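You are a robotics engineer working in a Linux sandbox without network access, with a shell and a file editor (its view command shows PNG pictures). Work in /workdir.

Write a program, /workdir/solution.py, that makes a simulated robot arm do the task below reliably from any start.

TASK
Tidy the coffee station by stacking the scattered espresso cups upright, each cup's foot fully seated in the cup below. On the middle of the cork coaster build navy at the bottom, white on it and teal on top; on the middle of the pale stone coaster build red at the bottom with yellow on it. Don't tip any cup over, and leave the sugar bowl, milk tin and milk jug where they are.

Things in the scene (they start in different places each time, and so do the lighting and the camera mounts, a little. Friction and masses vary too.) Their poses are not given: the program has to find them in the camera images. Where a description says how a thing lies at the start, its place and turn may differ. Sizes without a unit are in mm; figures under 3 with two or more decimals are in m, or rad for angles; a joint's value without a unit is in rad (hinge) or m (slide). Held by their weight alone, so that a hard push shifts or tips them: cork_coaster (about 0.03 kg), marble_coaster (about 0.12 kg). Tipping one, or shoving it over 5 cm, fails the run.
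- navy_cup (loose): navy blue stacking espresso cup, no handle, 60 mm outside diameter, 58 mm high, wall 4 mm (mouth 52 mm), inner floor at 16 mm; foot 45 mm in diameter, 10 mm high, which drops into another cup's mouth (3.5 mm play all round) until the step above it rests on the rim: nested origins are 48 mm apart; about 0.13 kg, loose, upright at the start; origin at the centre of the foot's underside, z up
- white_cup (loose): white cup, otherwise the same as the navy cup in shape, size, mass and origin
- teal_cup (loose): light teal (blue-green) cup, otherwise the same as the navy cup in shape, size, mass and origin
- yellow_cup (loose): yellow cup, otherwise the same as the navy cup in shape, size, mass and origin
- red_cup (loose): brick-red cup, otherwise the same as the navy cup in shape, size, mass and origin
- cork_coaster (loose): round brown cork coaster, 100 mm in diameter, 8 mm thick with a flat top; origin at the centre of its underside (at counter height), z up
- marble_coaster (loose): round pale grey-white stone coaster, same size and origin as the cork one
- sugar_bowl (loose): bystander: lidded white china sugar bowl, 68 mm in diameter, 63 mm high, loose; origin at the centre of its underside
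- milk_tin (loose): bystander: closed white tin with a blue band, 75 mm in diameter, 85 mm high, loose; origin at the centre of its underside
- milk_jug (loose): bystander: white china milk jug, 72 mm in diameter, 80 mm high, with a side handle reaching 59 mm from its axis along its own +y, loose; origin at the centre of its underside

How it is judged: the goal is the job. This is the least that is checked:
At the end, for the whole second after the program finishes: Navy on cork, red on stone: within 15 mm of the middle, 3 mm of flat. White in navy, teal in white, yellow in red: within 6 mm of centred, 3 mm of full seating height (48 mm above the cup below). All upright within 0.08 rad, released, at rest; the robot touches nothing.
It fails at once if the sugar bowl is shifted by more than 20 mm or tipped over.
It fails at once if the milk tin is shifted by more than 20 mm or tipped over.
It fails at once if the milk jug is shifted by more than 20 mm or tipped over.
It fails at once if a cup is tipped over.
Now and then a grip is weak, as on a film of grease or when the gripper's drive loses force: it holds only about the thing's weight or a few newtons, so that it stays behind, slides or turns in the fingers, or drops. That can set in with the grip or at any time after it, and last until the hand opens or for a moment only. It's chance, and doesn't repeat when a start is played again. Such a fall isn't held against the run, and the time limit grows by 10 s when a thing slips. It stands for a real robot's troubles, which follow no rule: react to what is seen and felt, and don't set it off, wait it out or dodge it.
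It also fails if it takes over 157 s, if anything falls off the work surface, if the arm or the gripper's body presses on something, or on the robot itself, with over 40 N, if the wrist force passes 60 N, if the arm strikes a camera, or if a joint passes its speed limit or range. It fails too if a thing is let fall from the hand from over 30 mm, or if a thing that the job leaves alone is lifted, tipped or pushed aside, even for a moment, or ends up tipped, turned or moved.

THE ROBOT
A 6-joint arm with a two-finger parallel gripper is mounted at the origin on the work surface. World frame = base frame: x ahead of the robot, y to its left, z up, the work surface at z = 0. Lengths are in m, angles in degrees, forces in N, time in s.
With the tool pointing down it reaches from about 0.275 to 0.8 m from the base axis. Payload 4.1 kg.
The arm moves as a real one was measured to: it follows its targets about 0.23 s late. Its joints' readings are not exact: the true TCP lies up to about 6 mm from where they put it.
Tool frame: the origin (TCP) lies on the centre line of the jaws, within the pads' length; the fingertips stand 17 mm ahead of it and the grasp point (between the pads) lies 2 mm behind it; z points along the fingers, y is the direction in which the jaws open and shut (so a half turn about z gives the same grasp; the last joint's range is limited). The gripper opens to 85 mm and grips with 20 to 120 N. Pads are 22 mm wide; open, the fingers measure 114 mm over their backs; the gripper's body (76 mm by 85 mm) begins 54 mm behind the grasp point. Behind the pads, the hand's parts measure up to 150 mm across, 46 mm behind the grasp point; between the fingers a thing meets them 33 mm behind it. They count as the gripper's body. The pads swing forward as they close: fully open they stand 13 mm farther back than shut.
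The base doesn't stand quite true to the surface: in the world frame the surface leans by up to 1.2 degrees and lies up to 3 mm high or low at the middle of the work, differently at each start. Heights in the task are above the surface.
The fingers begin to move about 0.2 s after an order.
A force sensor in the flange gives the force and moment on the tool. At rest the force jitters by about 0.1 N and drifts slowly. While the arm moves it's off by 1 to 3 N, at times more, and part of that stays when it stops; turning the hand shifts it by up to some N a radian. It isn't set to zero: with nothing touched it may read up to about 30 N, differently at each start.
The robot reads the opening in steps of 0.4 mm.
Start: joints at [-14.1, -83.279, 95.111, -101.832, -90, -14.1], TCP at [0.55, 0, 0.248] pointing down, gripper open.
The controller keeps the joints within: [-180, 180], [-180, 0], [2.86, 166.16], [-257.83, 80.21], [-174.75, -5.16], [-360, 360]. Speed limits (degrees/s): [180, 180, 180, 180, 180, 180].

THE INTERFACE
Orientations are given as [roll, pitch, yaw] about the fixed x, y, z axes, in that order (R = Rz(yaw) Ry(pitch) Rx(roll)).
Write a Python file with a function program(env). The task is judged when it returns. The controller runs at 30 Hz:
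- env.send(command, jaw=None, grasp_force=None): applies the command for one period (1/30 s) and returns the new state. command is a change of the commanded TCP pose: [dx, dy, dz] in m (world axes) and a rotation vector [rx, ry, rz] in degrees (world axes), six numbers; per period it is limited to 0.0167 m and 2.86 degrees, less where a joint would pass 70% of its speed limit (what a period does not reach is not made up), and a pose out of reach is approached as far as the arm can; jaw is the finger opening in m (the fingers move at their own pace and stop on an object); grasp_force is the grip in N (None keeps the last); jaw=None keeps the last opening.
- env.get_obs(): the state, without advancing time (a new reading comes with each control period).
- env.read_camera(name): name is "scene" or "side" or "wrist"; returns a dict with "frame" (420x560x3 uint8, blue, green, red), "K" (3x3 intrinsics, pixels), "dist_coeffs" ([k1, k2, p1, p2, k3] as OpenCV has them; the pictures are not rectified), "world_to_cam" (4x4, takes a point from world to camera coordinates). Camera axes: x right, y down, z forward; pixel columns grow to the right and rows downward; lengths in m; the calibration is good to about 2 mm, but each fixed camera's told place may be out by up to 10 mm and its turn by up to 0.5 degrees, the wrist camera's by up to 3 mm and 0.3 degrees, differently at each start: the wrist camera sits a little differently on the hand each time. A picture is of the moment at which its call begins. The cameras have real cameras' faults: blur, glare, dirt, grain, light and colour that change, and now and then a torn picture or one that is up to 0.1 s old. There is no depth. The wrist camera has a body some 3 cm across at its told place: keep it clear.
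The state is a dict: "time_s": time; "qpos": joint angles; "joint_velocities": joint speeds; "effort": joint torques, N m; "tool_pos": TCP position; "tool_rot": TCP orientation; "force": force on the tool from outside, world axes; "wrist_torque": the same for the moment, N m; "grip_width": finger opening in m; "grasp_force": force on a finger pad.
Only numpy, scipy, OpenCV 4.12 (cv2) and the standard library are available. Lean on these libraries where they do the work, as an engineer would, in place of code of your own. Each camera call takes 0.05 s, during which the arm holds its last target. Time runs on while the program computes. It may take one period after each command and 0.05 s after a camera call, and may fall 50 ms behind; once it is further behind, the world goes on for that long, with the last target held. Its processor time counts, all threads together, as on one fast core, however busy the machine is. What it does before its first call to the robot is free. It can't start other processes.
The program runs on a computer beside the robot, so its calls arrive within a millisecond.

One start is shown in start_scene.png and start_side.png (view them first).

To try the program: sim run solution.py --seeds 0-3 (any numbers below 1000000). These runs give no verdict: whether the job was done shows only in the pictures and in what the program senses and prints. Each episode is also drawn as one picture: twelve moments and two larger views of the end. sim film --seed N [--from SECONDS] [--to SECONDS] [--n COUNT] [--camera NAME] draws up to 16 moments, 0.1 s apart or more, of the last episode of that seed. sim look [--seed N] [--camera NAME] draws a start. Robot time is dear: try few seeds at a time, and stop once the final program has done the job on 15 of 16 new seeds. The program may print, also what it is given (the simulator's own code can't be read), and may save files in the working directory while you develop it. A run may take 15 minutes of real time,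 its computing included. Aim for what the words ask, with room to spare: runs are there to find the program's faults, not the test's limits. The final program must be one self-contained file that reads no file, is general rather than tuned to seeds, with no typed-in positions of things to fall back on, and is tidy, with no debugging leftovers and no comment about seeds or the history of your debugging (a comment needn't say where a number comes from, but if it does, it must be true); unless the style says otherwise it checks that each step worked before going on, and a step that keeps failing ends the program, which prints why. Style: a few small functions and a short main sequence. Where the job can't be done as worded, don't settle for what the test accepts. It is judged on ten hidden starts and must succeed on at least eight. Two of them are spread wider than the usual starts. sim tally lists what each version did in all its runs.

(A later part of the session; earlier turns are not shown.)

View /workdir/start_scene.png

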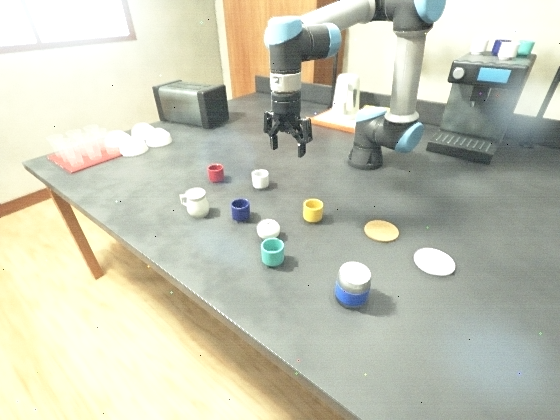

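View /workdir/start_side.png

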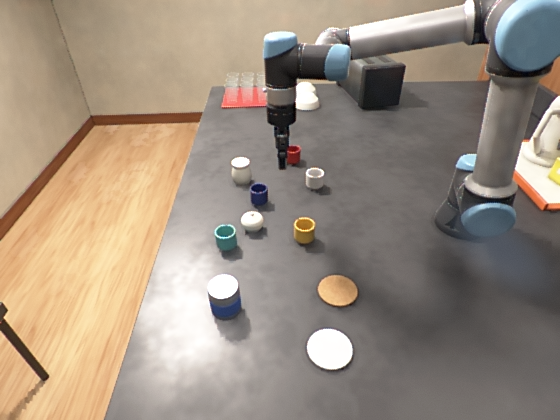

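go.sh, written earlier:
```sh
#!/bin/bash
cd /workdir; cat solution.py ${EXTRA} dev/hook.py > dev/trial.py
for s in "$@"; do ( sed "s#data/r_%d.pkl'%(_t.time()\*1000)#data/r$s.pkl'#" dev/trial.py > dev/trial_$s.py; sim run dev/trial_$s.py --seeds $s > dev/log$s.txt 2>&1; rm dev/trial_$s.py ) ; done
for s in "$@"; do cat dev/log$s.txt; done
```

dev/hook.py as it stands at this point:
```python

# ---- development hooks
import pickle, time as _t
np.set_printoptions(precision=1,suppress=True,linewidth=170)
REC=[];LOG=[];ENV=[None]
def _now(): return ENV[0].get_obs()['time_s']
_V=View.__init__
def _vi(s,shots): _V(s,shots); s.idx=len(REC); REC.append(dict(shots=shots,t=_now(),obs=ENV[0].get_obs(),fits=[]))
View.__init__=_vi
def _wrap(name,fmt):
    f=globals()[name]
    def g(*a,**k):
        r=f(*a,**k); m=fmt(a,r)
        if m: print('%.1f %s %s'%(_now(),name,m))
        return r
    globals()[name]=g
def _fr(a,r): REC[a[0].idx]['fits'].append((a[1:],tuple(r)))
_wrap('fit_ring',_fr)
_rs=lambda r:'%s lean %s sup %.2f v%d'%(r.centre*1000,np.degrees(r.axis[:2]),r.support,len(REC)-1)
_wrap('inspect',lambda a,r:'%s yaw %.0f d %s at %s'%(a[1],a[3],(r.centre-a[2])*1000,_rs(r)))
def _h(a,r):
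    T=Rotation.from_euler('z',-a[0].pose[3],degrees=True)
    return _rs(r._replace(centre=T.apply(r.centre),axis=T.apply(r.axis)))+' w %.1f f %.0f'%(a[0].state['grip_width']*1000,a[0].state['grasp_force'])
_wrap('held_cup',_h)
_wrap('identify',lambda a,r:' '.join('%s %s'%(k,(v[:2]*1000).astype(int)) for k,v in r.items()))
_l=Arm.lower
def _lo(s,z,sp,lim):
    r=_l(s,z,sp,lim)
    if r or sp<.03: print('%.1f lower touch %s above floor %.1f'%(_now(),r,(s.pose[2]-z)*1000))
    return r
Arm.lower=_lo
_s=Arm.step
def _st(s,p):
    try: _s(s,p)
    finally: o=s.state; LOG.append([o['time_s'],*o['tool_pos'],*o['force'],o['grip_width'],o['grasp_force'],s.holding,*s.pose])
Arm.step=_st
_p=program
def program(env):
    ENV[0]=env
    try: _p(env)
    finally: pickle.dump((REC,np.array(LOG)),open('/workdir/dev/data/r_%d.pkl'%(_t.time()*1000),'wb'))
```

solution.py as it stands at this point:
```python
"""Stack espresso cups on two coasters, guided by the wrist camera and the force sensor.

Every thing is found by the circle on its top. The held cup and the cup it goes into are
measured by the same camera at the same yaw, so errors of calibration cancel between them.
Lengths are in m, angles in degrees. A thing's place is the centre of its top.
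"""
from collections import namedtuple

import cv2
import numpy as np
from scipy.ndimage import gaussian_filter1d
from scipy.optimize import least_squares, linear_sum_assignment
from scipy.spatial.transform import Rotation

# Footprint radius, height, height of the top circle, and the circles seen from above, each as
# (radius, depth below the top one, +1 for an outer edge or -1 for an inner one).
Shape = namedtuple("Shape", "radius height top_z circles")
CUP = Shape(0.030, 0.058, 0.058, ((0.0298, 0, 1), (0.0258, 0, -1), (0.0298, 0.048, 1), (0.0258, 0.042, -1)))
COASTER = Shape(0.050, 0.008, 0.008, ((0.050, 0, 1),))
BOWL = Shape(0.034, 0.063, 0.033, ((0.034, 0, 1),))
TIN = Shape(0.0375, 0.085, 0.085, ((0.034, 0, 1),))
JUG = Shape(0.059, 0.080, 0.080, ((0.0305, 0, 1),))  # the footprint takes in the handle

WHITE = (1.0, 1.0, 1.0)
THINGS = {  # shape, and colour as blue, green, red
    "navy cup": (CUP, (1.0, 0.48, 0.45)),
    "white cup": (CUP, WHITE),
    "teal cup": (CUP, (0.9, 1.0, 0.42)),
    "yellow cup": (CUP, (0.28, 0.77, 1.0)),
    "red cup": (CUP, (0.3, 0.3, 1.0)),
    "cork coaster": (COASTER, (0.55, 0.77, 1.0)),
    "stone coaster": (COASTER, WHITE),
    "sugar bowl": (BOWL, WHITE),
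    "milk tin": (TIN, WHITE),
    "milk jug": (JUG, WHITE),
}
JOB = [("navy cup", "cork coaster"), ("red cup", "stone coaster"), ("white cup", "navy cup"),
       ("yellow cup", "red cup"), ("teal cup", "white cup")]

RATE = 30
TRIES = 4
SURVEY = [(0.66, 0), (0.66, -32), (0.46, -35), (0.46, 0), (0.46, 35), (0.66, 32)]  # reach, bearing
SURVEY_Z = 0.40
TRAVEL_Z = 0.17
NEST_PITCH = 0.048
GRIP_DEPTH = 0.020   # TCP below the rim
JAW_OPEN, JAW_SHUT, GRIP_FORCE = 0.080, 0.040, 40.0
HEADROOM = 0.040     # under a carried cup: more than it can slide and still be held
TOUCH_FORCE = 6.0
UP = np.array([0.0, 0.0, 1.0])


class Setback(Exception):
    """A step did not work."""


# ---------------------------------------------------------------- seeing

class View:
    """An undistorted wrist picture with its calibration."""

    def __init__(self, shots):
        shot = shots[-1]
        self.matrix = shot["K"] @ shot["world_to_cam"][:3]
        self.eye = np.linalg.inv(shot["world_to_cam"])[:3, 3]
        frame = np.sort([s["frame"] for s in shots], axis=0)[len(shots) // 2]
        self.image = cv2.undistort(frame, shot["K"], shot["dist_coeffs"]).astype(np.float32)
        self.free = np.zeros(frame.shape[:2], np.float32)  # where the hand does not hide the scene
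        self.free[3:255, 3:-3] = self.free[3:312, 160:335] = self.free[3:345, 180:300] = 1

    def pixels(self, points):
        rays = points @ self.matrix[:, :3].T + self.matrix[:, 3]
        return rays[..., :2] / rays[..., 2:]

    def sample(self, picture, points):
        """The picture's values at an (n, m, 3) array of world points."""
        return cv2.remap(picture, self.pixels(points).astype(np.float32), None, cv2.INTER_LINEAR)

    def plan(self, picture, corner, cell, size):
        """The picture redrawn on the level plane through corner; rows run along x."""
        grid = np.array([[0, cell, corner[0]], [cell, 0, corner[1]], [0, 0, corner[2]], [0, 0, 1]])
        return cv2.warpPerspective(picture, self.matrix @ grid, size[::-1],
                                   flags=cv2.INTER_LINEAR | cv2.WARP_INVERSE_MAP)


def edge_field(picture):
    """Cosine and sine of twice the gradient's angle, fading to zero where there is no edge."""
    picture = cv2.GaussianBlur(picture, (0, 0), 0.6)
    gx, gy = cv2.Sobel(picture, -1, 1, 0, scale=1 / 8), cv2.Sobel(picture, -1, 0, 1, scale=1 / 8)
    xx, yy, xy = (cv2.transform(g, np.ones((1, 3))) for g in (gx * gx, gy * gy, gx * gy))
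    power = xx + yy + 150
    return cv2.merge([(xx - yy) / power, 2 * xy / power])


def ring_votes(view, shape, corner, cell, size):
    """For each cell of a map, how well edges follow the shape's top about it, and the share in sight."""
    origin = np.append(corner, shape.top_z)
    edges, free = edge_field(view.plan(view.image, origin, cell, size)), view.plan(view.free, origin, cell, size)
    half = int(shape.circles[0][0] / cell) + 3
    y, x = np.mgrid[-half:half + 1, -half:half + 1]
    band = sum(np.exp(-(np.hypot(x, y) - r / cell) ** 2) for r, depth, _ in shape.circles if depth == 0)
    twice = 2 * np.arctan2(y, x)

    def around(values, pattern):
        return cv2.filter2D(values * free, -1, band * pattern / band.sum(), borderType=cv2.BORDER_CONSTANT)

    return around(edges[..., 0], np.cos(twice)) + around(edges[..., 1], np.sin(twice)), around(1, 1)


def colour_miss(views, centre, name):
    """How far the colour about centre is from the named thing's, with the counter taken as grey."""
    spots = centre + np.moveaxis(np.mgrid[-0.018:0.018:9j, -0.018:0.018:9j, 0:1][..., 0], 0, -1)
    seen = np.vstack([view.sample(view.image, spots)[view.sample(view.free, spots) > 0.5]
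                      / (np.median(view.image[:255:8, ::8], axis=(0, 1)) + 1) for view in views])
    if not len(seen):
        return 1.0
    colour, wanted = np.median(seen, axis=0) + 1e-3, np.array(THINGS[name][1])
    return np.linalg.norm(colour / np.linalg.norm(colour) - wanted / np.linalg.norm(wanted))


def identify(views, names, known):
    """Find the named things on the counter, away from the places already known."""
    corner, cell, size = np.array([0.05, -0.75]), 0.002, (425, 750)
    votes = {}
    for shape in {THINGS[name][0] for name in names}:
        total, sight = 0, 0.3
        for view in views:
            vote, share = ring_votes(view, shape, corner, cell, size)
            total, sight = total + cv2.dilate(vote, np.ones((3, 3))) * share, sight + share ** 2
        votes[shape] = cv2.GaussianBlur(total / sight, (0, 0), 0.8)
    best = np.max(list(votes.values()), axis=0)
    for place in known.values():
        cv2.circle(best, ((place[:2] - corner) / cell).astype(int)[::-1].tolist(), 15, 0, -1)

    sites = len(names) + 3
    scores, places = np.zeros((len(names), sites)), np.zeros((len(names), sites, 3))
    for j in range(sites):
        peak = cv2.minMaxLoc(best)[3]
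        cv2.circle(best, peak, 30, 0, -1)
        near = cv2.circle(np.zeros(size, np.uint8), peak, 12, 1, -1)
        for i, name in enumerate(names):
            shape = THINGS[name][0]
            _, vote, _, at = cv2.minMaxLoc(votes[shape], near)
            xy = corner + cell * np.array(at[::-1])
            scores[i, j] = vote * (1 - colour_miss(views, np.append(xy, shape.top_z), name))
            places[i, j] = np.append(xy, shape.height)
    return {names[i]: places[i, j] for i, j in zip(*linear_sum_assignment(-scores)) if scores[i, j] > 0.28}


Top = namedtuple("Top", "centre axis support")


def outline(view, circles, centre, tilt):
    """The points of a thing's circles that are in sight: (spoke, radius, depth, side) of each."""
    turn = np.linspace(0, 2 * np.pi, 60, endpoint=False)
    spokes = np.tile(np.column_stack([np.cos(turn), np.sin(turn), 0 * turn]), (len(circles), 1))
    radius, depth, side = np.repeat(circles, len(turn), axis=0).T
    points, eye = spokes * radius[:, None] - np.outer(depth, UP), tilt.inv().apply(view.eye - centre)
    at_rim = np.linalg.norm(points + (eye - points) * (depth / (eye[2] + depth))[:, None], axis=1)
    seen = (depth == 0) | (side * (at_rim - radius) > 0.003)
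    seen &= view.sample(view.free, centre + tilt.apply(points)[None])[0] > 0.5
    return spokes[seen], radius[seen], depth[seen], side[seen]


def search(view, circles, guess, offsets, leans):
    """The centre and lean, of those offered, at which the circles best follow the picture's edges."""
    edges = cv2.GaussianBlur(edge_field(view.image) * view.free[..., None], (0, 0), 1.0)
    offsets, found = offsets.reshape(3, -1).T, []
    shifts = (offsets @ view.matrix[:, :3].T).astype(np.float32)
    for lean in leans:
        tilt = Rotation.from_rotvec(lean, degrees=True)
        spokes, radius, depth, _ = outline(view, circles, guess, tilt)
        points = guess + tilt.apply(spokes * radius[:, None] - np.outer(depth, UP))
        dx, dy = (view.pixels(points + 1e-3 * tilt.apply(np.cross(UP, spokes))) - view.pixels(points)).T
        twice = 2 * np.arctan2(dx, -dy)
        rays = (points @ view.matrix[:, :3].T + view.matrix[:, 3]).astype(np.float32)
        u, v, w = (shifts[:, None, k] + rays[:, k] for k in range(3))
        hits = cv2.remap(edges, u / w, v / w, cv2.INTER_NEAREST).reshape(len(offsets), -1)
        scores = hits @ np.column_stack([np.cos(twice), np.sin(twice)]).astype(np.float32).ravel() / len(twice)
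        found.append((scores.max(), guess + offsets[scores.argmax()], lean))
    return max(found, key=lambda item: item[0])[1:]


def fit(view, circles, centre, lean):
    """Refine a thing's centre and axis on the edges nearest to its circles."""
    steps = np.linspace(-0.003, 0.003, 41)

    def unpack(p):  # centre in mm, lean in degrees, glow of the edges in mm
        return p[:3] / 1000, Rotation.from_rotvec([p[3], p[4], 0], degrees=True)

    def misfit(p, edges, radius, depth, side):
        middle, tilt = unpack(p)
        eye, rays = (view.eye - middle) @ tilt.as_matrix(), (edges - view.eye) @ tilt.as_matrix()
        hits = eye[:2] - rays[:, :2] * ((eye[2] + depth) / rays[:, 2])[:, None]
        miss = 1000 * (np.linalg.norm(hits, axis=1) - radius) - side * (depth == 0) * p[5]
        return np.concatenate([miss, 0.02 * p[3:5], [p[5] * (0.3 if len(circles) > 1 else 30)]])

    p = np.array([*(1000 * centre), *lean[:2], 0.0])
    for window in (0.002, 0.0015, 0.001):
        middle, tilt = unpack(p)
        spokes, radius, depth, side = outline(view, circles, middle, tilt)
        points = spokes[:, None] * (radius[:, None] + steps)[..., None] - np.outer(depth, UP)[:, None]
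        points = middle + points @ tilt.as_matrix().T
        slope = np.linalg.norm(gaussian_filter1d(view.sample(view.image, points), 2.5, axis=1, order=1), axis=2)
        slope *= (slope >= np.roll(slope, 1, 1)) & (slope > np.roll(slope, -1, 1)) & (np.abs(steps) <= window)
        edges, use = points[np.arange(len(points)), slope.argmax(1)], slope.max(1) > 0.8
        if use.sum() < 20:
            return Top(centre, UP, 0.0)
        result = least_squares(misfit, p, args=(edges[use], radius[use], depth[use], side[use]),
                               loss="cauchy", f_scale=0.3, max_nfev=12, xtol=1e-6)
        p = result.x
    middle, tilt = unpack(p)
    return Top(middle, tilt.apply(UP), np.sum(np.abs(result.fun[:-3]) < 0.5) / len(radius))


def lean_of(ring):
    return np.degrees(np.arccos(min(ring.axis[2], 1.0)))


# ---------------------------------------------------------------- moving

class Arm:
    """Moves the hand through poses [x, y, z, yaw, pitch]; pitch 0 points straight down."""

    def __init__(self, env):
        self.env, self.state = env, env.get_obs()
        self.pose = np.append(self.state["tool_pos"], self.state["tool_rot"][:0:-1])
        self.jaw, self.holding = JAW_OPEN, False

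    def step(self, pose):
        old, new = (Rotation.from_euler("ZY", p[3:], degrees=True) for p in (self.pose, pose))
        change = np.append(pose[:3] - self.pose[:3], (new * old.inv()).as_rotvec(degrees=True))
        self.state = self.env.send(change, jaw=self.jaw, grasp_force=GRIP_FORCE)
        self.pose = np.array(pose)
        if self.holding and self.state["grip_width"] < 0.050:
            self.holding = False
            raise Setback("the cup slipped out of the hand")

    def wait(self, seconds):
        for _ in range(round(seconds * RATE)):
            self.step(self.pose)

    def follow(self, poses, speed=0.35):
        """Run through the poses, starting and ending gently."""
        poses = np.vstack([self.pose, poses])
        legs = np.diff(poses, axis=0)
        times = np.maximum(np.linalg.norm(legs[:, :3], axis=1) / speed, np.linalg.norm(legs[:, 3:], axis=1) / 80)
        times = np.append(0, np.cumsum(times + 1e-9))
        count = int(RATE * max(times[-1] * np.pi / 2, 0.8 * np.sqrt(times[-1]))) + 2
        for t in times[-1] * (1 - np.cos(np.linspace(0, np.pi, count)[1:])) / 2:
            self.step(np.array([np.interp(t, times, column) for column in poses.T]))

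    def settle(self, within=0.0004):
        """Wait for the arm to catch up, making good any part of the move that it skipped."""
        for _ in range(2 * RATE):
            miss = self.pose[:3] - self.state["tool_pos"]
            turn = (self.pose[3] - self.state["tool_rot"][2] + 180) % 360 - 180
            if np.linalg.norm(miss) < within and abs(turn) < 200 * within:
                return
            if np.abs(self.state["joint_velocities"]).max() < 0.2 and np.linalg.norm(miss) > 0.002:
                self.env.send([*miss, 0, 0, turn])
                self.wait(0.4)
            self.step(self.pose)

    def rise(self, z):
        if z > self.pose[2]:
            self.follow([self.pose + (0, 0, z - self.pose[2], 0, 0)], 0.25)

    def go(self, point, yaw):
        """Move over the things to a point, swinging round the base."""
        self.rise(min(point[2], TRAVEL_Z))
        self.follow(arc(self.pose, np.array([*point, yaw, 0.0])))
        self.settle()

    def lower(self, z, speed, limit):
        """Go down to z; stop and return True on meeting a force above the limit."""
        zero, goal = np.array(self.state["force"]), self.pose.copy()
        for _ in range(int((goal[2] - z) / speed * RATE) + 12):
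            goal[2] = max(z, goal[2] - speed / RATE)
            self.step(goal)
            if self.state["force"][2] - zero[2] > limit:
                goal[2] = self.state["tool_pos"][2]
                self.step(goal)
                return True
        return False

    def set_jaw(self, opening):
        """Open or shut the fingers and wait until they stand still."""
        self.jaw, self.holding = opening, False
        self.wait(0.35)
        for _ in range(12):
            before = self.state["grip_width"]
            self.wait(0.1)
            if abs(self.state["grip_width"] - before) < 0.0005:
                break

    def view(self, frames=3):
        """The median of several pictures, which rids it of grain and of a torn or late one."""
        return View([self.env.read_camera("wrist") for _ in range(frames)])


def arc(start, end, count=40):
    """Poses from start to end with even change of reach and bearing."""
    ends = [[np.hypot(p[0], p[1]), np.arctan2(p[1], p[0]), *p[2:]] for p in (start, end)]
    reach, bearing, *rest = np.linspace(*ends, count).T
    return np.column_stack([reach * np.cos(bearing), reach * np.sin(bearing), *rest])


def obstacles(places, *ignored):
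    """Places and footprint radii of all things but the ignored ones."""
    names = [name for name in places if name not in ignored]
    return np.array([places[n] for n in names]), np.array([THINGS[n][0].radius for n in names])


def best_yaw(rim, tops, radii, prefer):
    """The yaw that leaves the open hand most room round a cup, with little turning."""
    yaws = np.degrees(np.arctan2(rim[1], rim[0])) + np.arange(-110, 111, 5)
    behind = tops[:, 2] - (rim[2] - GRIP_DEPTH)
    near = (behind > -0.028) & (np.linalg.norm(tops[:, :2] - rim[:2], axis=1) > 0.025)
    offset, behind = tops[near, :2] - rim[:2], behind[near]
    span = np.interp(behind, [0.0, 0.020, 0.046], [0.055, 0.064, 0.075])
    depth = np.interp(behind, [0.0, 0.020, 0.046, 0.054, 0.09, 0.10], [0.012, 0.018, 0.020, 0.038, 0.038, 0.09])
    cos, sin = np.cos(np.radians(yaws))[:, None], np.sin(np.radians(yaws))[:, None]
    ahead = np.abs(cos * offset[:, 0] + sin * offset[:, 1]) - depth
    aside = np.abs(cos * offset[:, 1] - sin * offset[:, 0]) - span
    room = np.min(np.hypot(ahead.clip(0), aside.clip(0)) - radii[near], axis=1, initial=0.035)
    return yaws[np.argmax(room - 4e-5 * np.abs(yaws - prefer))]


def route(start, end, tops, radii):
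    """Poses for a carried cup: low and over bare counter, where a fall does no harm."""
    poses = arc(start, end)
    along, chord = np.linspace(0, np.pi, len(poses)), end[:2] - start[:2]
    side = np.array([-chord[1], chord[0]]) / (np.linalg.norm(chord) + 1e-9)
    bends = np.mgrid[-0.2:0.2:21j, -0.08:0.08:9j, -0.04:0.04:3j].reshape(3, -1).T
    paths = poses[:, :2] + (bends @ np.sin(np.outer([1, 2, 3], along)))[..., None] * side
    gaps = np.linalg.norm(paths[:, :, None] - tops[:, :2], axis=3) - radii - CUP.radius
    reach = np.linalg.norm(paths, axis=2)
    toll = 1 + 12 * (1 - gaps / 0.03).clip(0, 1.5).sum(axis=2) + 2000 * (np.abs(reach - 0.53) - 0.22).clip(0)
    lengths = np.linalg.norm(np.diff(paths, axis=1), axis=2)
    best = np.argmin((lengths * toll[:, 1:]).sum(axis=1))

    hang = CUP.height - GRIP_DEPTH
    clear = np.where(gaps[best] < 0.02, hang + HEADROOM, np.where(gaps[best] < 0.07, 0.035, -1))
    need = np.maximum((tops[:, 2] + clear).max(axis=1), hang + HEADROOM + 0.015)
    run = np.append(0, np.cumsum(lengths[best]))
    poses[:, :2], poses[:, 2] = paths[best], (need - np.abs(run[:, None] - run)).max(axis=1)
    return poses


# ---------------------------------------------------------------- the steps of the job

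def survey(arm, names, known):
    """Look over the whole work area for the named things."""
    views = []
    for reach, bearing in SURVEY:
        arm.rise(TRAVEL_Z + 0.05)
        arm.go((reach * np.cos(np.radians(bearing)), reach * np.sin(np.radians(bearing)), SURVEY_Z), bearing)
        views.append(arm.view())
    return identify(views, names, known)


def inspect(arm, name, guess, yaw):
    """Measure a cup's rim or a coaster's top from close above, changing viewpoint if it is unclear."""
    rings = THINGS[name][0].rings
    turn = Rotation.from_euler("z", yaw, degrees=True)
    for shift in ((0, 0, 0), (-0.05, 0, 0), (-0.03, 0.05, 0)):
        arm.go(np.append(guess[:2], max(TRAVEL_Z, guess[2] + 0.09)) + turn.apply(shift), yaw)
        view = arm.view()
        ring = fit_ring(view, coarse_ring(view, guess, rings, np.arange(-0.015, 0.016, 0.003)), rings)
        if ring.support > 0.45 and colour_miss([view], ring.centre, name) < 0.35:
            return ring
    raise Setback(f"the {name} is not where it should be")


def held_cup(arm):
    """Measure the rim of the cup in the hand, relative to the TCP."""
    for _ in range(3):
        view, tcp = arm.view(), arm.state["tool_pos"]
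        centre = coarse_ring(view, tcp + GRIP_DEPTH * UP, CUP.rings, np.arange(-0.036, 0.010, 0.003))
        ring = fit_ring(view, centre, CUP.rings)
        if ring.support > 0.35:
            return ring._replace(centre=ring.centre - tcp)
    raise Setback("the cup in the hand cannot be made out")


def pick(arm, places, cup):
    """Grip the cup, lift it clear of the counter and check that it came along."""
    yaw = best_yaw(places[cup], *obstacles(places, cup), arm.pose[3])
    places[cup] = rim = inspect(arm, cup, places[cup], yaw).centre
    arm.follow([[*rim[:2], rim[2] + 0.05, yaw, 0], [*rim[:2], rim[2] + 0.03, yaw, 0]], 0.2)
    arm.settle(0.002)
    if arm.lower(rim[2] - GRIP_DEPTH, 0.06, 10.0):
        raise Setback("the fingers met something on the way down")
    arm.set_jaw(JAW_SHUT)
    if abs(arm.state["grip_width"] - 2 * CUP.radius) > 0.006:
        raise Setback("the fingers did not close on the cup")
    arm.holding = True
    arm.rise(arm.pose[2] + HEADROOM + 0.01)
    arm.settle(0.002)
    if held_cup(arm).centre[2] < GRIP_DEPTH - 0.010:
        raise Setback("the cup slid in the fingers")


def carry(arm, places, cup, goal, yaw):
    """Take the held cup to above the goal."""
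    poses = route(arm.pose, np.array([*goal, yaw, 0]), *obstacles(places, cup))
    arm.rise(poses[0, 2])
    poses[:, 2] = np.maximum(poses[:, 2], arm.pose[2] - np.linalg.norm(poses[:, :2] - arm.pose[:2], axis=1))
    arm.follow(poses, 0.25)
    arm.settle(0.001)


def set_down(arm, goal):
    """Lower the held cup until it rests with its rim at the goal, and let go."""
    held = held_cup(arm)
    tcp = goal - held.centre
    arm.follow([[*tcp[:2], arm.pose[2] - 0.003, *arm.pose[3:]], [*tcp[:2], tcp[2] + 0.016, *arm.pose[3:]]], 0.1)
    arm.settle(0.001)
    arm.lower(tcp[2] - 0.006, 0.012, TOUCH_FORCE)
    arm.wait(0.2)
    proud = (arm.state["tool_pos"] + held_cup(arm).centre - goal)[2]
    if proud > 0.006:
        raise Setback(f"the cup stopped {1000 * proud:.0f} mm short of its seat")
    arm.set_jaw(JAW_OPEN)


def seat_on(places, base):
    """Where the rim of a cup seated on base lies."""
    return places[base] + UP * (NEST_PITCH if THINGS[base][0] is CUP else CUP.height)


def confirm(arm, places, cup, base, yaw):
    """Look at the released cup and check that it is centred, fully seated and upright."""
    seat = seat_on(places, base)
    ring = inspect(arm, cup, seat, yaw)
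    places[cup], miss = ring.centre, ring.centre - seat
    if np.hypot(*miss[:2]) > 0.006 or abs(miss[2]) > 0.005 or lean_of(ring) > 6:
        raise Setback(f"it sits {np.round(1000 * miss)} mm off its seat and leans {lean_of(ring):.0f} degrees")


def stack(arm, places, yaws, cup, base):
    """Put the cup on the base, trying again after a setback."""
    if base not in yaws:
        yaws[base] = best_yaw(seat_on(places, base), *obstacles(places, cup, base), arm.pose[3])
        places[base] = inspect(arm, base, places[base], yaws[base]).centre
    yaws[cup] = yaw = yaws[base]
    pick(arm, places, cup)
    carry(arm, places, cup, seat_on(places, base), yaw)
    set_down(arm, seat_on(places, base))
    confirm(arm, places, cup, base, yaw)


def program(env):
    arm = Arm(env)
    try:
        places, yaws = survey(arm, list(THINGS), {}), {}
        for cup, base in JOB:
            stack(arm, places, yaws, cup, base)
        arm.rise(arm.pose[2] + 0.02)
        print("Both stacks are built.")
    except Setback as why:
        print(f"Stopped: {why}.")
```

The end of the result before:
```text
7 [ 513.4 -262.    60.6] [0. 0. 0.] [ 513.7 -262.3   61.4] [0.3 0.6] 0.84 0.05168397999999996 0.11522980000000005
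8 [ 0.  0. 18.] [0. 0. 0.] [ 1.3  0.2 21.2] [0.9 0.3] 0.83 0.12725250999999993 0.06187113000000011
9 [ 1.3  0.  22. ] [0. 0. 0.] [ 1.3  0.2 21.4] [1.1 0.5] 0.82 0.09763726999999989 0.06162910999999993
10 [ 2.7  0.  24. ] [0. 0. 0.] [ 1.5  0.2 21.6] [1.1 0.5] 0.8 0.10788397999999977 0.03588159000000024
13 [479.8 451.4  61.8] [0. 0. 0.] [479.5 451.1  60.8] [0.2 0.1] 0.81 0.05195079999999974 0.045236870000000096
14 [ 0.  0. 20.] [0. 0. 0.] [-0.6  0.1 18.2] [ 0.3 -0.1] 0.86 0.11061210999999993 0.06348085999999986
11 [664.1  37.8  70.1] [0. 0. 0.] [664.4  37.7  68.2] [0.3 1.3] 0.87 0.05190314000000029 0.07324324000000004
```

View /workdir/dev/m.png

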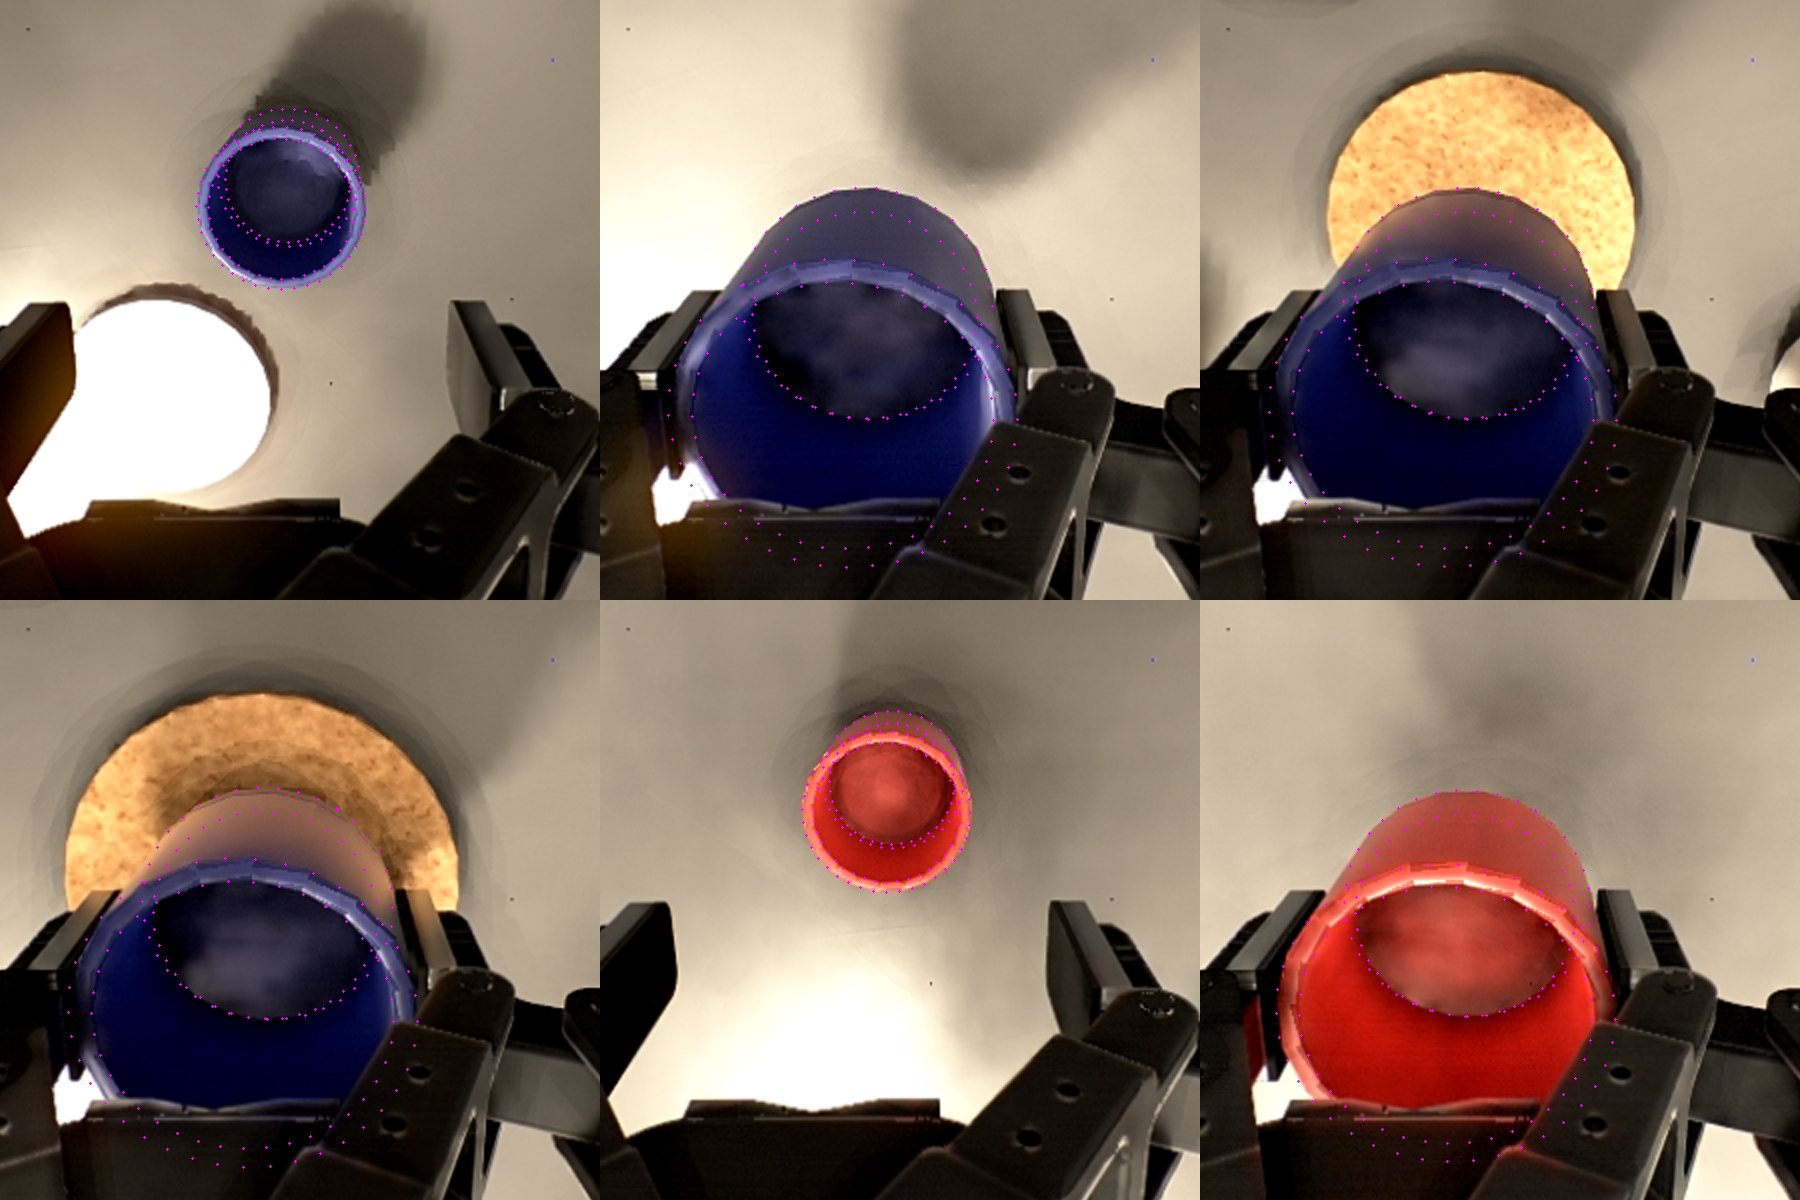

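```bash
cd /workdir; cat > dev/ed.py <<'E'
s=open('solution.py').read()
a=s.index('def survey(')
s=s[:a]+'''def survey(arm, names, known):
    """Look over the whole work area for the named things, twice if one is missing."""
    views = []
    for shift in (0, 12):
        for reach, bearing in SURVEY:
            bearing += shift * np.sign(bearing + 1)
            arm.go((reach * np.cos(np.radians(bearing)), reach * np.sin(np.radians(bearing)), SURVEY_Z), bearing)
            views.append(arm.view())
        found = identify(views, names, known)
        if len(found) == len(names):
            return found
    raise Setback("cannot find the " + " or the ".join(name for name in names if name not in found))


def inspect(arm, name, guess, yaw):
    """Measure a cup or a coaster from close above, changing viewpoint if it is unclear."""
    circles = THINGS[name][0].circles
    offsets = np.mgrid[-0.016:0.016:25j, -0.016:0.016:25j, -0.015:0.015:11j]
    leans = [(0, 0, 0)]
    for shift in ((0, 0, 0), (-0.04, 0, 0), (-0.02, 0.05, 0)):
        above = np.append(guess[:2], max(TRAVEL_Z, guess[2] + 0.09))
        arm.go(above + Rotation.from_euler("z", yaw, degrees=True).apply(shift), yaw)
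        view = arm.view()
        top = fit(view, circles, *search(view, circles, guess, offsets, leans))
        if top.support > 0.5 and colour_miss([view], top.centre, name) < 0.35:
            return top
        leans = [(a, b, 0) for a in (-9, 0, 9) for b in (-9, 0, 9)]
    raise Setback(f"the {name} is not where it should be")


def held_cup(arm):
    """Measure the cup in the hand: its rim relative to the TCP, and its axis."""
    hand = Rotation.from_euler("ZY", arm.pose[3:], degrees=True)
    offsets = hand.as_matrix() @ np.mgrid[-0.012:0.012:19j, -0.004:0.004:7j, -0.034:0.008:22j].reshape(3, -1)
    for angles in ([0], range(-28, 29, 4), range(-26, 27, 4)):
        view, tcp = arm.view(), arm.state["tool_pos"]
        leans = [hand.apply([0, arm.pose[4] + angle, 0]) for angle in angles]
        top = fit(view, CUP.circles, *search(view, CUP.circles, tcp + hand.apply(GRIP_DEPTH * UP), offsets, leans))
        if top.support > (0.65 if len(leans) == 1 else 0.4):
            return top._replace(centre=top.centre - tcp)
        arm.wait(0.05)
    raise Setback("the cup in the hand cannot be made out")


def pick(arm, places, cup):
    """Grip the cup, lift it and check that it came along."""
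    yaw = best_yaw(places[cup], *obstacles(places, cup), arm.pose[3])
    top = inspect(arm, cup, places[cup], yaw)
    places[cup], grip = top.centre, top.centre - GRIP_DEPTH * top.axis
    arm.follow([[*grip[:2], grip[2] + rise, yaw, 0] for rise in (0.07, 0.05)], 0.2)
    arm.settle(0.003)
    if arm.lower(grip[2], 0.05, 10.0):
        raise Setback("the fingers met something on the way down")
    arm.set_jaw(JAW_SHUT)
    if abs(arm.state["grip_width"] - 2 * CUP.radius) > 0.005:
        raise Setback("the fingers did not close on the cup")
    arm.holding = True
    arm.rise(arm.pose[2] + HEADROOM + 0.01)
    arm.settle(0.003)
    if held_cup(arm).centre[2] < GRIP_DEPTH - 0.010:
        raise Setback("the cup slid in the fingers")


def carry(arm, places, cup, goal, yaw):
    """Take the held cup to above the goal."""
    poses = route(arm.pose, np.array([*goal, yaw, 0]), *obstacles(places, cup))
    arm.rise(poses[0, 2])
    poses[:, 2] = np.maximum(poses[:, 2], arm.pose[2] - np.linalg.norm(poses[:, :2] - arm.pose[:2], axis=1))
    arm.follow(poses, 0.25)
    arm.settle(0.002)


def line_up(arm, goal):
    """Bring the held cup upright and its foot straight above the goal; return the TCP's height there."""
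    held = held_cup(arm)
    lean = np.degrees(np.arcsin(Rotation.from_euler("z", -arm.pose[3], degrees=True).apply(held.axis)[0]))
    if abs(lean) > 3:
        arm.follow([arm.pose - (0, 0, 0, 0, lean)])
        arm.wait(0.4)
        held = held_cup(arm)
    tcp = goal - held.centre + NEST_PITCH * (held.axis - UP)
    arm.follow([[*tcp[:2], *arm.pose[2:]]], 0.1)
    return tcp[2]


def set_down(arm, goal):
    """Lower the held cup until it rests with its rim at the goal, and let go."""
    if not arm.lower(line_up(arm, goal) + 0.016, 0.04, TOUCH_FORCE):
        arm.lower(line_up(arm, goal) - 0.006, 0.012, TOUCH_FORCE)
    arm.wait(0.2)
    proud = (held_cup(arm).centre + arm.state["tool_pos"] - goal)[2]
    if proud > 0.006:
        raise Setback(f"the cup stopped {1000 * proud:.0f} mm short of its seat")
    arm.set_jaw(JAW_OPEN)


def seat_on(places, base):
    """Where the rim of a cup seated on base lies."""
    return places[base] + UP * (NEST_PITCH if THINGS[base][0] is CUP else CUP.height)


def is_seated(arm, places, cup, base, yaw):
    """Look at the released cup: is it centred on the base, fully down and upright?"""
    seat = seat_on(places, base)
    top = inspect(arm, cup, seat, yaw)
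    places[cup], miss = top.centre, top.centre - seat
    return np.hypot(*miss[:2]) < 0.006 and abs(miss[2]) < 0.006 and top.axis[2] > np.cos(np.radians(4.5))


def find_again(arm, places, cup):
    """Find a cup that was lost: first under the hand, then anywhere."""
    others = {name: place for name, place in places.items() if name != cup}
    arm.go((*arm.pose[:2], 0.30), arm.pose[3])
    places.update(identify([arm.view()], [cup], others) or survey(arm, [cup], others))


def recover(arm, places, cup, base, home):
    """Get back to an empty hand and a cup that stands on the counter, clear of its base."""
    if not arm.holding:
        if np.linalg.norm((places[cup] - places[base])[:2]) > THINGS[base][0].radius + CUP.radius:
            return
        pick(arm, places, cup)
    carry(arm, places, cup, home, best_yaw(home, *obstacles(places, cup), arm.pose[3]))
    set_down(arm, home)
    places[cup] = home


def fell_into_seat(arm, places, cup, base, yaw):
    """Open the hand and find out where the cup is; True if that is its seat."""
    arm.set_jaw(JAW_OPEN)
    if np.linalg.norm((arm.pose[:3] - places[base])[:2]) < 0.06:
        with suppress(Setback):
            return is_seated(arm, places, cup, base, yaw)
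    find_again(arm, places, cup)
    return False


def stack(arm, places, cup, base, yaw):
    """Put the cup on the base, trying again after a setback."""
    home = places[cup]
    for attempt in range(TRIES):
        try:
            if attempt:
                if not arm.holding and fell_into_seat(arm, places, cup, base, yaw):
                    return
                recover(arm, places, cup, base, home)
            if attempt or THINGS[base][0] is COASTER:
                places[base] = inspect(arm, base, places[base], yaw).centre
            pick(arm, places, cup)
            carry(arm, places, cup, seat_on(places, base), yaw)
            set_down(arm, seat_on(places, base))
            if is_seated(arm, places, cup, base, yaw):
                return
            raise Setback("it is not seated")
        except Setback as why:
            print(f"{cup}, try {attempt + 1}: {why}")
    raise Setback(f"the {cup} could not be put on the {base}")


def program(env):
    arm, yaws = Arm(env), {}
    try:
        places = survey(arm, list(THINGS), {})
        for cup, base in JOB:
            if base not in yaws:
                yaws[base] = best_yaw(seat_on(places, base), *obstacles(places, cup, base), arm.pose[3])
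            yaws[cup] = yaws[base]
            stack(arm, places, cup, base, yaws[base])
        print("Both stacks are built.")
    except Setback as why:
        print(f"Stopped: {why}.")
'''
a=s.index('def lean_of'); b=s.index('# ---------------------------------------------------------------- moving')
s=s[:a]+s[b:]
s=s.replace('from collections import namedtuple\n','from collections import namedtuple\nfrom contextlib import suppress\n')
s=s.replace('self.rise(min(point[2], TRAVEL_Z))','self.rise(min(point[2], 0.245))')
s=s.replace('''        return View([self.env.read_camera("wrist") for _ in range(frames)])''','''        shots = []
        for _ in range(frames):
            self.state = self.env.get_obs()
            shots.append(self.env.read_camera("wrist"))
        return View(shots)''')
s=s.replace("0.080, 0.040, 40.0","0.080, 0.045, 25.0").replace('["grip_width"] < 0.050','["grip_width"] < 0.053')
s=s.replace("int((goal[2] - z) / speed * RATE) + 12","int(max(goal[2] - z, 0) / speed * RATE) + 12")
s=s.replace("zero, goal = np.array(self.state[\"force\"]), self.pose.copy()","zero, goal, z = np.array(self.state[\"force\"]), self.pose.copy(), min(z, self.pose[2])").replace("int(max(goal[2] - z, 0) /","int((goal[2] - z) /")
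open('solution.py','w').write(s)
E
python3 dev/ed.py; sed -i "s/_wrap('fit_ring'/_wrap('fit'/" dev/hook.py; time dev/go.sh 4 11
```

```text
seed 4: stopped at 91.10 s: the program stopped with an error, or used up its computing time (91.1 s, 1.67 s of it while the program computed)
  peaks (forces smoothed over 0.04 s; joint_speed as a share of its limit): {'wrist_N': 20.07, 'joint_speed': 0.4}
  printed:
    Traceback (most recent call last):
      File "/workdir/dev/trial_4.py", line 565, in program
        finally: pickle.dump((REC,np.array(LOG)),open('/workdir/dev/data/r4.pkl','wb'))
                 ~~~~~~~~~~~^^^^^^^^^^^^^^^^^^^^^^^^^^^^^^^^^^^^^^^^^^^^^^^^^^^^^^^^^^^
    OSError: [Errno 27] File too large
    12.7 identify navy cup [ 514 -264] white cup [684 -97] teal cup [466 215] yellow cup [518 109] red cup [480 451] cork coaster [664  40] stone coaster [ 392 -270] sugar bowl [730 142] milk tin [716 278] milk jug [ 720 -316]
    15.2 inspect cork coaster yaw 33 d [-1.6 -1.3 -0.4] at [662.4  38.7   7.6] lean [0.2 0.2] sup 1.00 v6
    17.5 inspect navy cup yaw 33 d [-0.2  1.7  3.5] at [ 513.8 -262.3   61.5] lean [0.4 0.4] sup 0.80 v7
    21.2 held_cup [ 1.2  0.2 20.9] lean [0.9 0.4] sup 0.83 v8 w 58.9 f 27
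    23.8 held_cup [ 0.7 -0.  20.7] lean [1.  0.4] sup 0.82 v9 w 58.9 f 27
    25.4 held_cup [ 1.3  0.2 20.7] lean [1.  0.4] sup 0.88 v10 w 58.9 f 27
    26.8 lower touch True above floor 8.7
    27.1 held_cup [ 1.2  0.2 20.7] lean [0.9 0.4] sup 0.85 v11 w 58.9 f 27
    29.1 inspect navy cup yaw 33 d [0.3 0.1 2.2] at [662.7  38.7  67.8] lean [0.6 0.8] sup 0.80 v12
    31.7 inspect stone coaster yaw 35 d [-0.3  1.1  2.6] at [ 391.7 -268.9   10.6] lean [0.7 0.7] sup 1.00 v13
    35.9 inspect red cup yaw 33 d [-0.5 -0.9  2.9] at [479.5 451.1  60.9] lean [0.2 0.1] sup 0.83 v14
    39.6 held_cup [-0.4  0.1 19.4] lean [ 0.3 -0.1] sup 0.88 v15 w 59.6 f 27
    44.7 held_cup [ 0.2  0.2 20.2] lean [1.1 0.1] sup 0.83 v16 w 59.6 f 27
    46.1 held_cup [ 0.4 -0.  20.4] lean [1.1 0.2] sup 0.87 v17 w 59.6 f 27
    47.5 lower touch True above floor 9.2
    47.8 held_cup [ 0.5 -0.1 20.7] lean [1.2 0.2] sup 0.85 v18 w 59.6 f 28
    49.8 inspect red cup yaw 35 d [0.8 0.8 3.2] at [ 392.5 -268.1   71.8] lean [1.3 1. ] sup 0.88 v19
    52.0 inspect white cup yaw 37 d [ 0.  -0.9  3.5] at [684.  -98.9  61.5] lean [0.5 0.7] sup 0.93 v20
    55.8 held_cup [ 0.5  0.  19.4] lean [1.1 0.2] sup 0.91 v21 w 60.4 f 27
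    57.4 held_cup [ 0.6 -0.6 19.8] lean [1.2 0.1] sup 0.88 v22 w 60.4 f 27
    58.8 held_cup [ 0.7 -0.1 19.9] lean [1.1 0.2] sup 0.87 v23 w 60.4 f 27
    60.4 lower touch True above floor 7.3
    60.8 held_cup [ 0.7 -0.1 19.9] lean [1.2 0.2] sup 0.88 v24 w 60.4 f 28
    62.7 inspect white cup yaw 33 d [0.3 0.3 1.1] at [662.9  39.  116.9] lean [0.5 0.7] sup 0.92 v25
    64.2 inspect yellow cup yaw 72 d [0.4 1.  3.5] at [518.4 111.   61.5] lean [0.4 0.7] sup 0.92 v26
    67.9 held_cup [ 1.  -0.2 19.7] lean [ 1.1 -0.5] sup 0.88 v27 w 60.0 f 27
    71.1 held_cup [ 0.9 -0.1 19.4] lean [ 1.1 -0.1] sup 0.91 v28 w 60.0 f 27
    72.5 held_cup [ 1.  -0.2 19.8] lean [ 0.9 -0.2] sup 0.94 v29 w 60.0 f 27
    74.2 lower touch True above floor 6.2
    74.5 held_cup [ 0.8 -0.1 19.1] lean [ 1.5 -0. ] sup 0.83 v30 w 60.0 f 28
    76.5 inspect yellow cup yaw 35 d [0.3 0.3 0.6] at [ 392.8 -267.7  120.4] lean [0.4 0.6] sup 0.89 v31
    79.4 inspect teal cup yaw 35 d [0.5 0.1 3. ] at [466.5 216.1  61. ] lean [0.4 0.3] sup 0.92 v32
    83.1 held_cup [ 0.2 -0.  19.4] lean [0.8 0.1] sup 0.90 v33 w 58.9 f 27
    85.6 held_cup [-0.   0.1 19.3] lean [0.5 0.2] sup 0.84 v34 w 58.9 f 27
    87.0 held_cup [ 0.3  0.  19.7] lean [0.6 0.2] sup 0.86 v35 w 58.9 f 27
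    88.8 lower touch True above floor 5.5
    89.1 held_cup [-0.   0.1 19.1] lean [0.9 0.2] sup 0.79 v36 w 58.9 f 27
    91.1 inspect teal cup yaw 33 d [-0.   0.1 -0.9] at [662.9  39.1 164. ] lean [0.4 0.5] sup 0.83 v37
    Both stacks are built.
seed 4 drawn, picture: /workdir/pics/film_11_4.png
1 run
seed 11: stopped at 92.12 s: the program stopped with an error, or used up its computing time (92.12 s, 1.72 s of it while the program computed)
  peaks (forces smoothed over 0.04 s; joint_speed as a share of its limit): {'wrist_N': 16.01, 'joint_speed': 0.4}
  printed:
    Traceback (most recent call last):
      File "/workdir/dev/trial_11.py", line 565, in program
        finally: pickle.dump((REC,np.array(LOG)),open('/workdir/dev/data/r11.pkl','wb'))
                 ~~~~~~~~~~~^^^^^^^^^^^^^^^^^^^^^^^^^^^^^^^^^^^^^^^^^^^^^^^^^^^^^^^^^^^^
    OSError: [Errno 27] File too large
    12.7 identify navy cup [ 636 -246] white cup [ 310 -333] teal cup [570 260] yellow cup [ 584 -406] red cup [334 280] cork coaster [566 101] stone coaster [464 336] sugar bowl [640   2] milk tin [700 354] milk jug [ 704 -350]
    14.9 inspect cork coaster yaw -5 d [-1.   1.7 -4.4] at [565.  103.7   3.6] lean [-1.6  0.7] sup 1.00 v6
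    18.3 inspect navy cup yaw -36 d [-2.4  4.4  0. ] at [ 633.6 -241.6   58. ] lean [-0.9  0.6] sup 0.81 v8
    22.3 held_cup [ 0.2 -0.6 22.8] lean [-0.3  0.5] sup 0.61 v10 w 58.5 f 27
    25.4 held_cup [-0.5 -0.9 21.1] lean [-0.9  0.1] sup 0.74 v11 w 58.5 f 27
    27.1 held_cup [-0.6 -0.8 21. ] lean [-0.9  0.3] sup 0.71 v12 w 58.5 f 27
    28.5 lower touch True above floor 8.0
    28.9 held_cup [-0.4 -0.7 21.3] lean [-0.8  0.2] sup 0.78 v13 w 58.5 f 28
    30.9 inspect navy cup yaw -5 d [-0.6 -0.3  1.1] at [564.4 103.4  62.7] lean [-0.8  0.4] sup 0.77 v14
    32.8 inspect stone coaster yaw -4 d [-2.   5.7 -6.8] at [462.  341.7   1.2] lean [-1.   0.6] sup 1.00 v15
    34.2 inspect red cup yaw -5 d [-3.6  3.2 -6.3] at [330.4 283.2  51.7] lean [-0.8  0.3] sup 0.89 v16
    38.0 held_cup [ 0.1 -0.9 21.6] lean [0.  0.2] sup 0.84 v17 w 60.4 f 27
    39.6 held_cup [-0.1 -1.  21.1] lean [-0.1 -0.1] sup 0.80 v18 w 60.4 f 27
    41.2 held_cup [ 0.1 -1.  21.6] lean [-0.  0.] sup 0.75 v19 w 60.4 f 27
    42.5 lower touch True above floor 10.1
    42.9 held_cup [ 0.2 -0.9 21.8] lean [0.  0.2] sup 0.71 v20 w 60.4 f 28
    44.9 inspect red cup yaw -4 d [-0.1 -0.5  2.6] at [461.9 341.1  61.7] lean [-0.   0.3] sup 0.88 v21
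    48.9 inspect white cup yaw -2 d [-2.8  0.5 -1.8] at [ 307.2 -333.5   56.2] lean [-0.3  1.1] sup 0.87 v22
    52.7 held_cup [ 0.5 -0.7 19.7] lean [0.1 0.8] sup 0.86 v23 w 60.4 f 27
    56.5 held_cup [ 0.7 -0.8 20.3] lean [0.1 0.7] sup 0.88 v24 w 60.4 f 27
    58.0 held_cup [ 0.7 -0.8 20.3] lean [0.1 0.8] sup 0.89 v25 w 60.4 f 27
    59.5 lower touch True above floor 8.1
    59.8 held_cup [ 0.5 -0.9 20.1] lean [0.1 0.7] sup 0.86 v26 w 60.4 f 28
    61.7 inspect white cup yaw -5 d [-0.5 -0.2  1.6] at [563.9 103.2 112.3] lean [-0.7  0.4] sup 0.92 v27
    64.7 inspect yellow cup yaw -5 d [-0.6  2.4  3.2] at [ 583.4 -403.6   61.2] lean [-0.6  0.9] sup 0.97 v28
    68.4 held_cup [ 0.1 -0.7 19.8] lean [0.1 0.7] sup 0.87 v29 w 59.3 f 27
    74.1 held_cup [ 0.2 -1.2 20.4] lean [0.2 0.9] sup 0.87 v30 w 59.3 f 27
    75.6 held_cup [ 0.3 -0.7 20.6] lean [0.1 0.7] sup 0.86 v31 w 59.3 f 27
    77.2 lower touch True above floor 7.4
    77.5 held_cup [ 0.2 -0.7 20.4] lean [0.2 0.5] sup 0.88 v32 w 59.3 f 27
    79.5 inspect yellow cup yaw -4 d [-0.2 -0.4  0.8] at [461.7 340.7 110.5] lean [-0.7  0.2] sup 0.85 v33
    80.9 inspect teal cup yaw -5 d [-0.6  3.  -2.7] at [569.4 263.   55.3] lean [-0.9  0.3] sup 0.95 v34
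    84.6 held_cup [-0.2 -0.9 21.5] lean [-0.   0.2] sup 0.82 v35 w 58.9 f 27
    86.6 held_cup [-1.  -0.7 19.1] lean [-0.5  0.5] sup 0.84 v36 w 58.9 f 27
    88.1 held_cup [-0.3 -0.9 21.2] lean [-0.   0.1] sup 0.79 v37 w 58.9 f 27
    89.8 lower touch True above floor 7.1
    90.1 held_cup [-0.9 -0.9 19.8] lean [-0.3  0.3] sup 0.77 v38 w 58.9 f 28
    92.1 inspect teal cup yaw -5 d [-0.5 -0.5 -0.6] at [563.4 102.8 159.7] lean [-0.8  0.4] sup 0.96 v39
    Both stacks are built.
seed 11 drawn, picture: /workdir/pics/film_12_11.png
1 run

real	4m2.071s
user	0m0.105s
sys	0m0.035s
```

View /workdir/pics/film_12_11.png

```bash
cd /workdir; ls -la dev/data; sim tally
```

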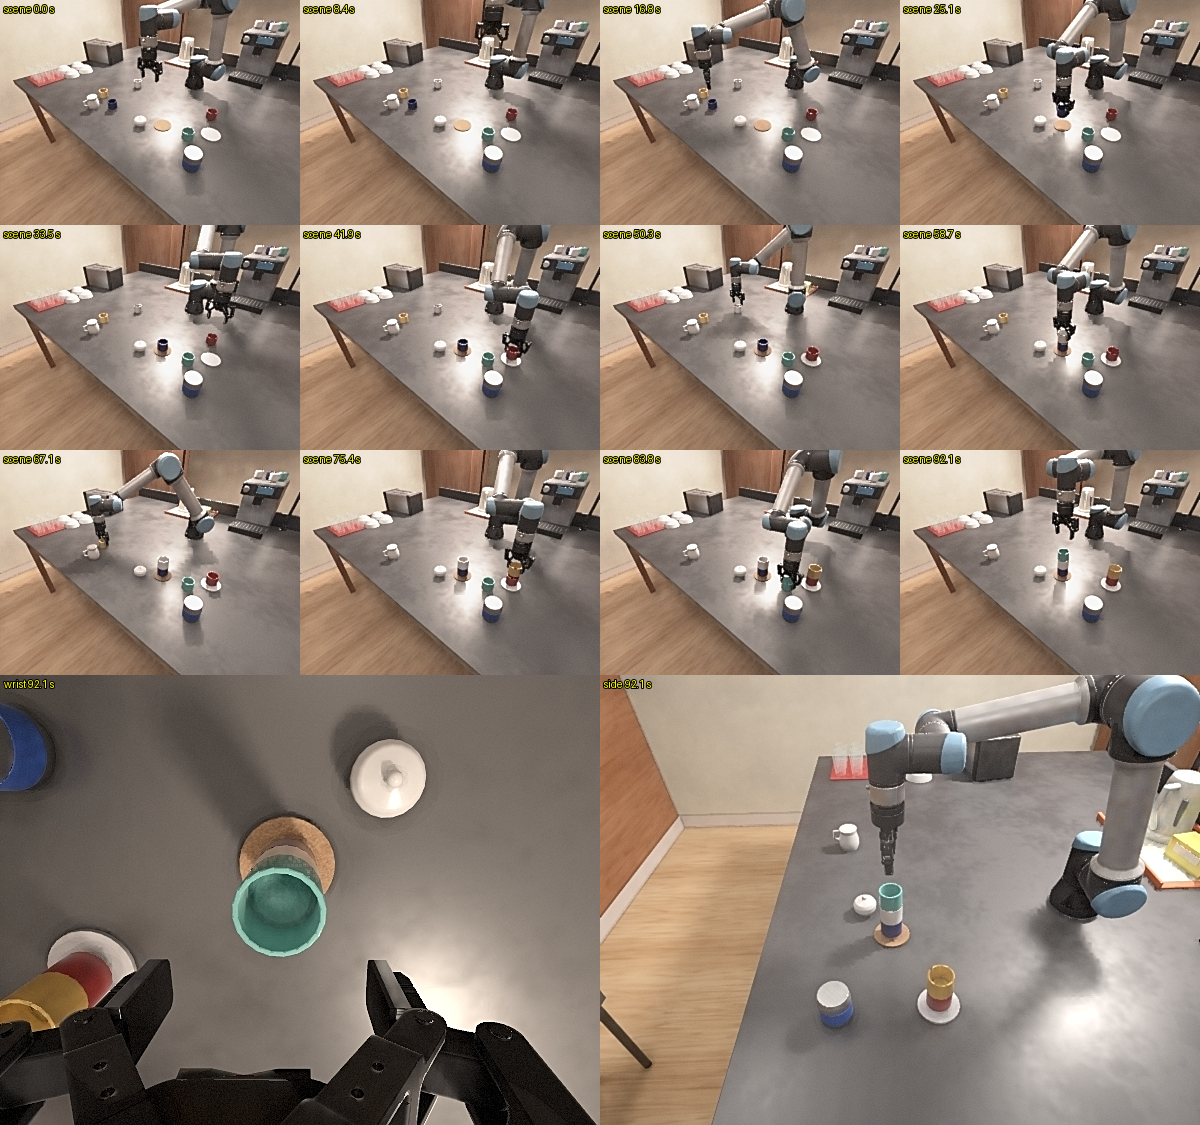

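```text
total 164200
drwxr-xr-x 2 agent agent     4096 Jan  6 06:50 .
drwxr-xr-x 3 agent agent     4096 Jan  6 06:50 ..
-rw-r--r-- 1 agent agent 67108864 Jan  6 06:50 r11.pkl
-rw-r--r-- 1 agent agent 67108864 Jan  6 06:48 r4.pkl
-rw-r--r-- 1 agent agent  4239287 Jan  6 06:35 s10.pkl
-rw-r--r-- 1 agent agent  4239287 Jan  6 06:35 s11.pkl
-rw-r--r-- 1 agent agent  4239287 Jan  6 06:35 s12.pkl
-rw-r--r-- 1 agent agent  4239287 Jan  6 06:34 s2.pkl
-rw-r--r-- 1 agent agent  4239287 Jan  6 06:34 s4.pkl
-rw-r--r-- 1 agent agent  4239287 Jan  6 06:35 s5.pkl
-rw-r--r-- 1 agent agent  4239287 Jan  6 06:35 s6.pkl
-rw-r--r-- 1 agent agent  4239287 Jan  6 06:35 s7.pkl
version 1, dev/probe.py: 1 runs, on seeds 1; peak wrist force 1 N, highest fall 0 mm, largest shift of a thing to be left alone 0 mm
version 2, dev/probe.py: 8 runs, on seeds 2,4-7,10-12; peak wrist force 1 N, highest fall 0 mm, largest shift of a thing to be left alone 0 mm
version 3, dev/trial_4.py: 1 runs, on seeds 4; peak wrist force 6 N, highest fall 0 mm, largest shift of a thing to be left alone 0 mm
version 4, dev/trial_4.py: 1 runs, on seeds 4; peak wrist force 20 N, highest fall 0 mm, largest shift of a thing to be left alone 0 mm
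version 5, dev/trial_11.py: 1 runs, on seeds 11; peak wrist force 16 N, highest fall 0 mm, largest shift of a thing to be left alone 0 mm
The program as it stands hasn't run.
```

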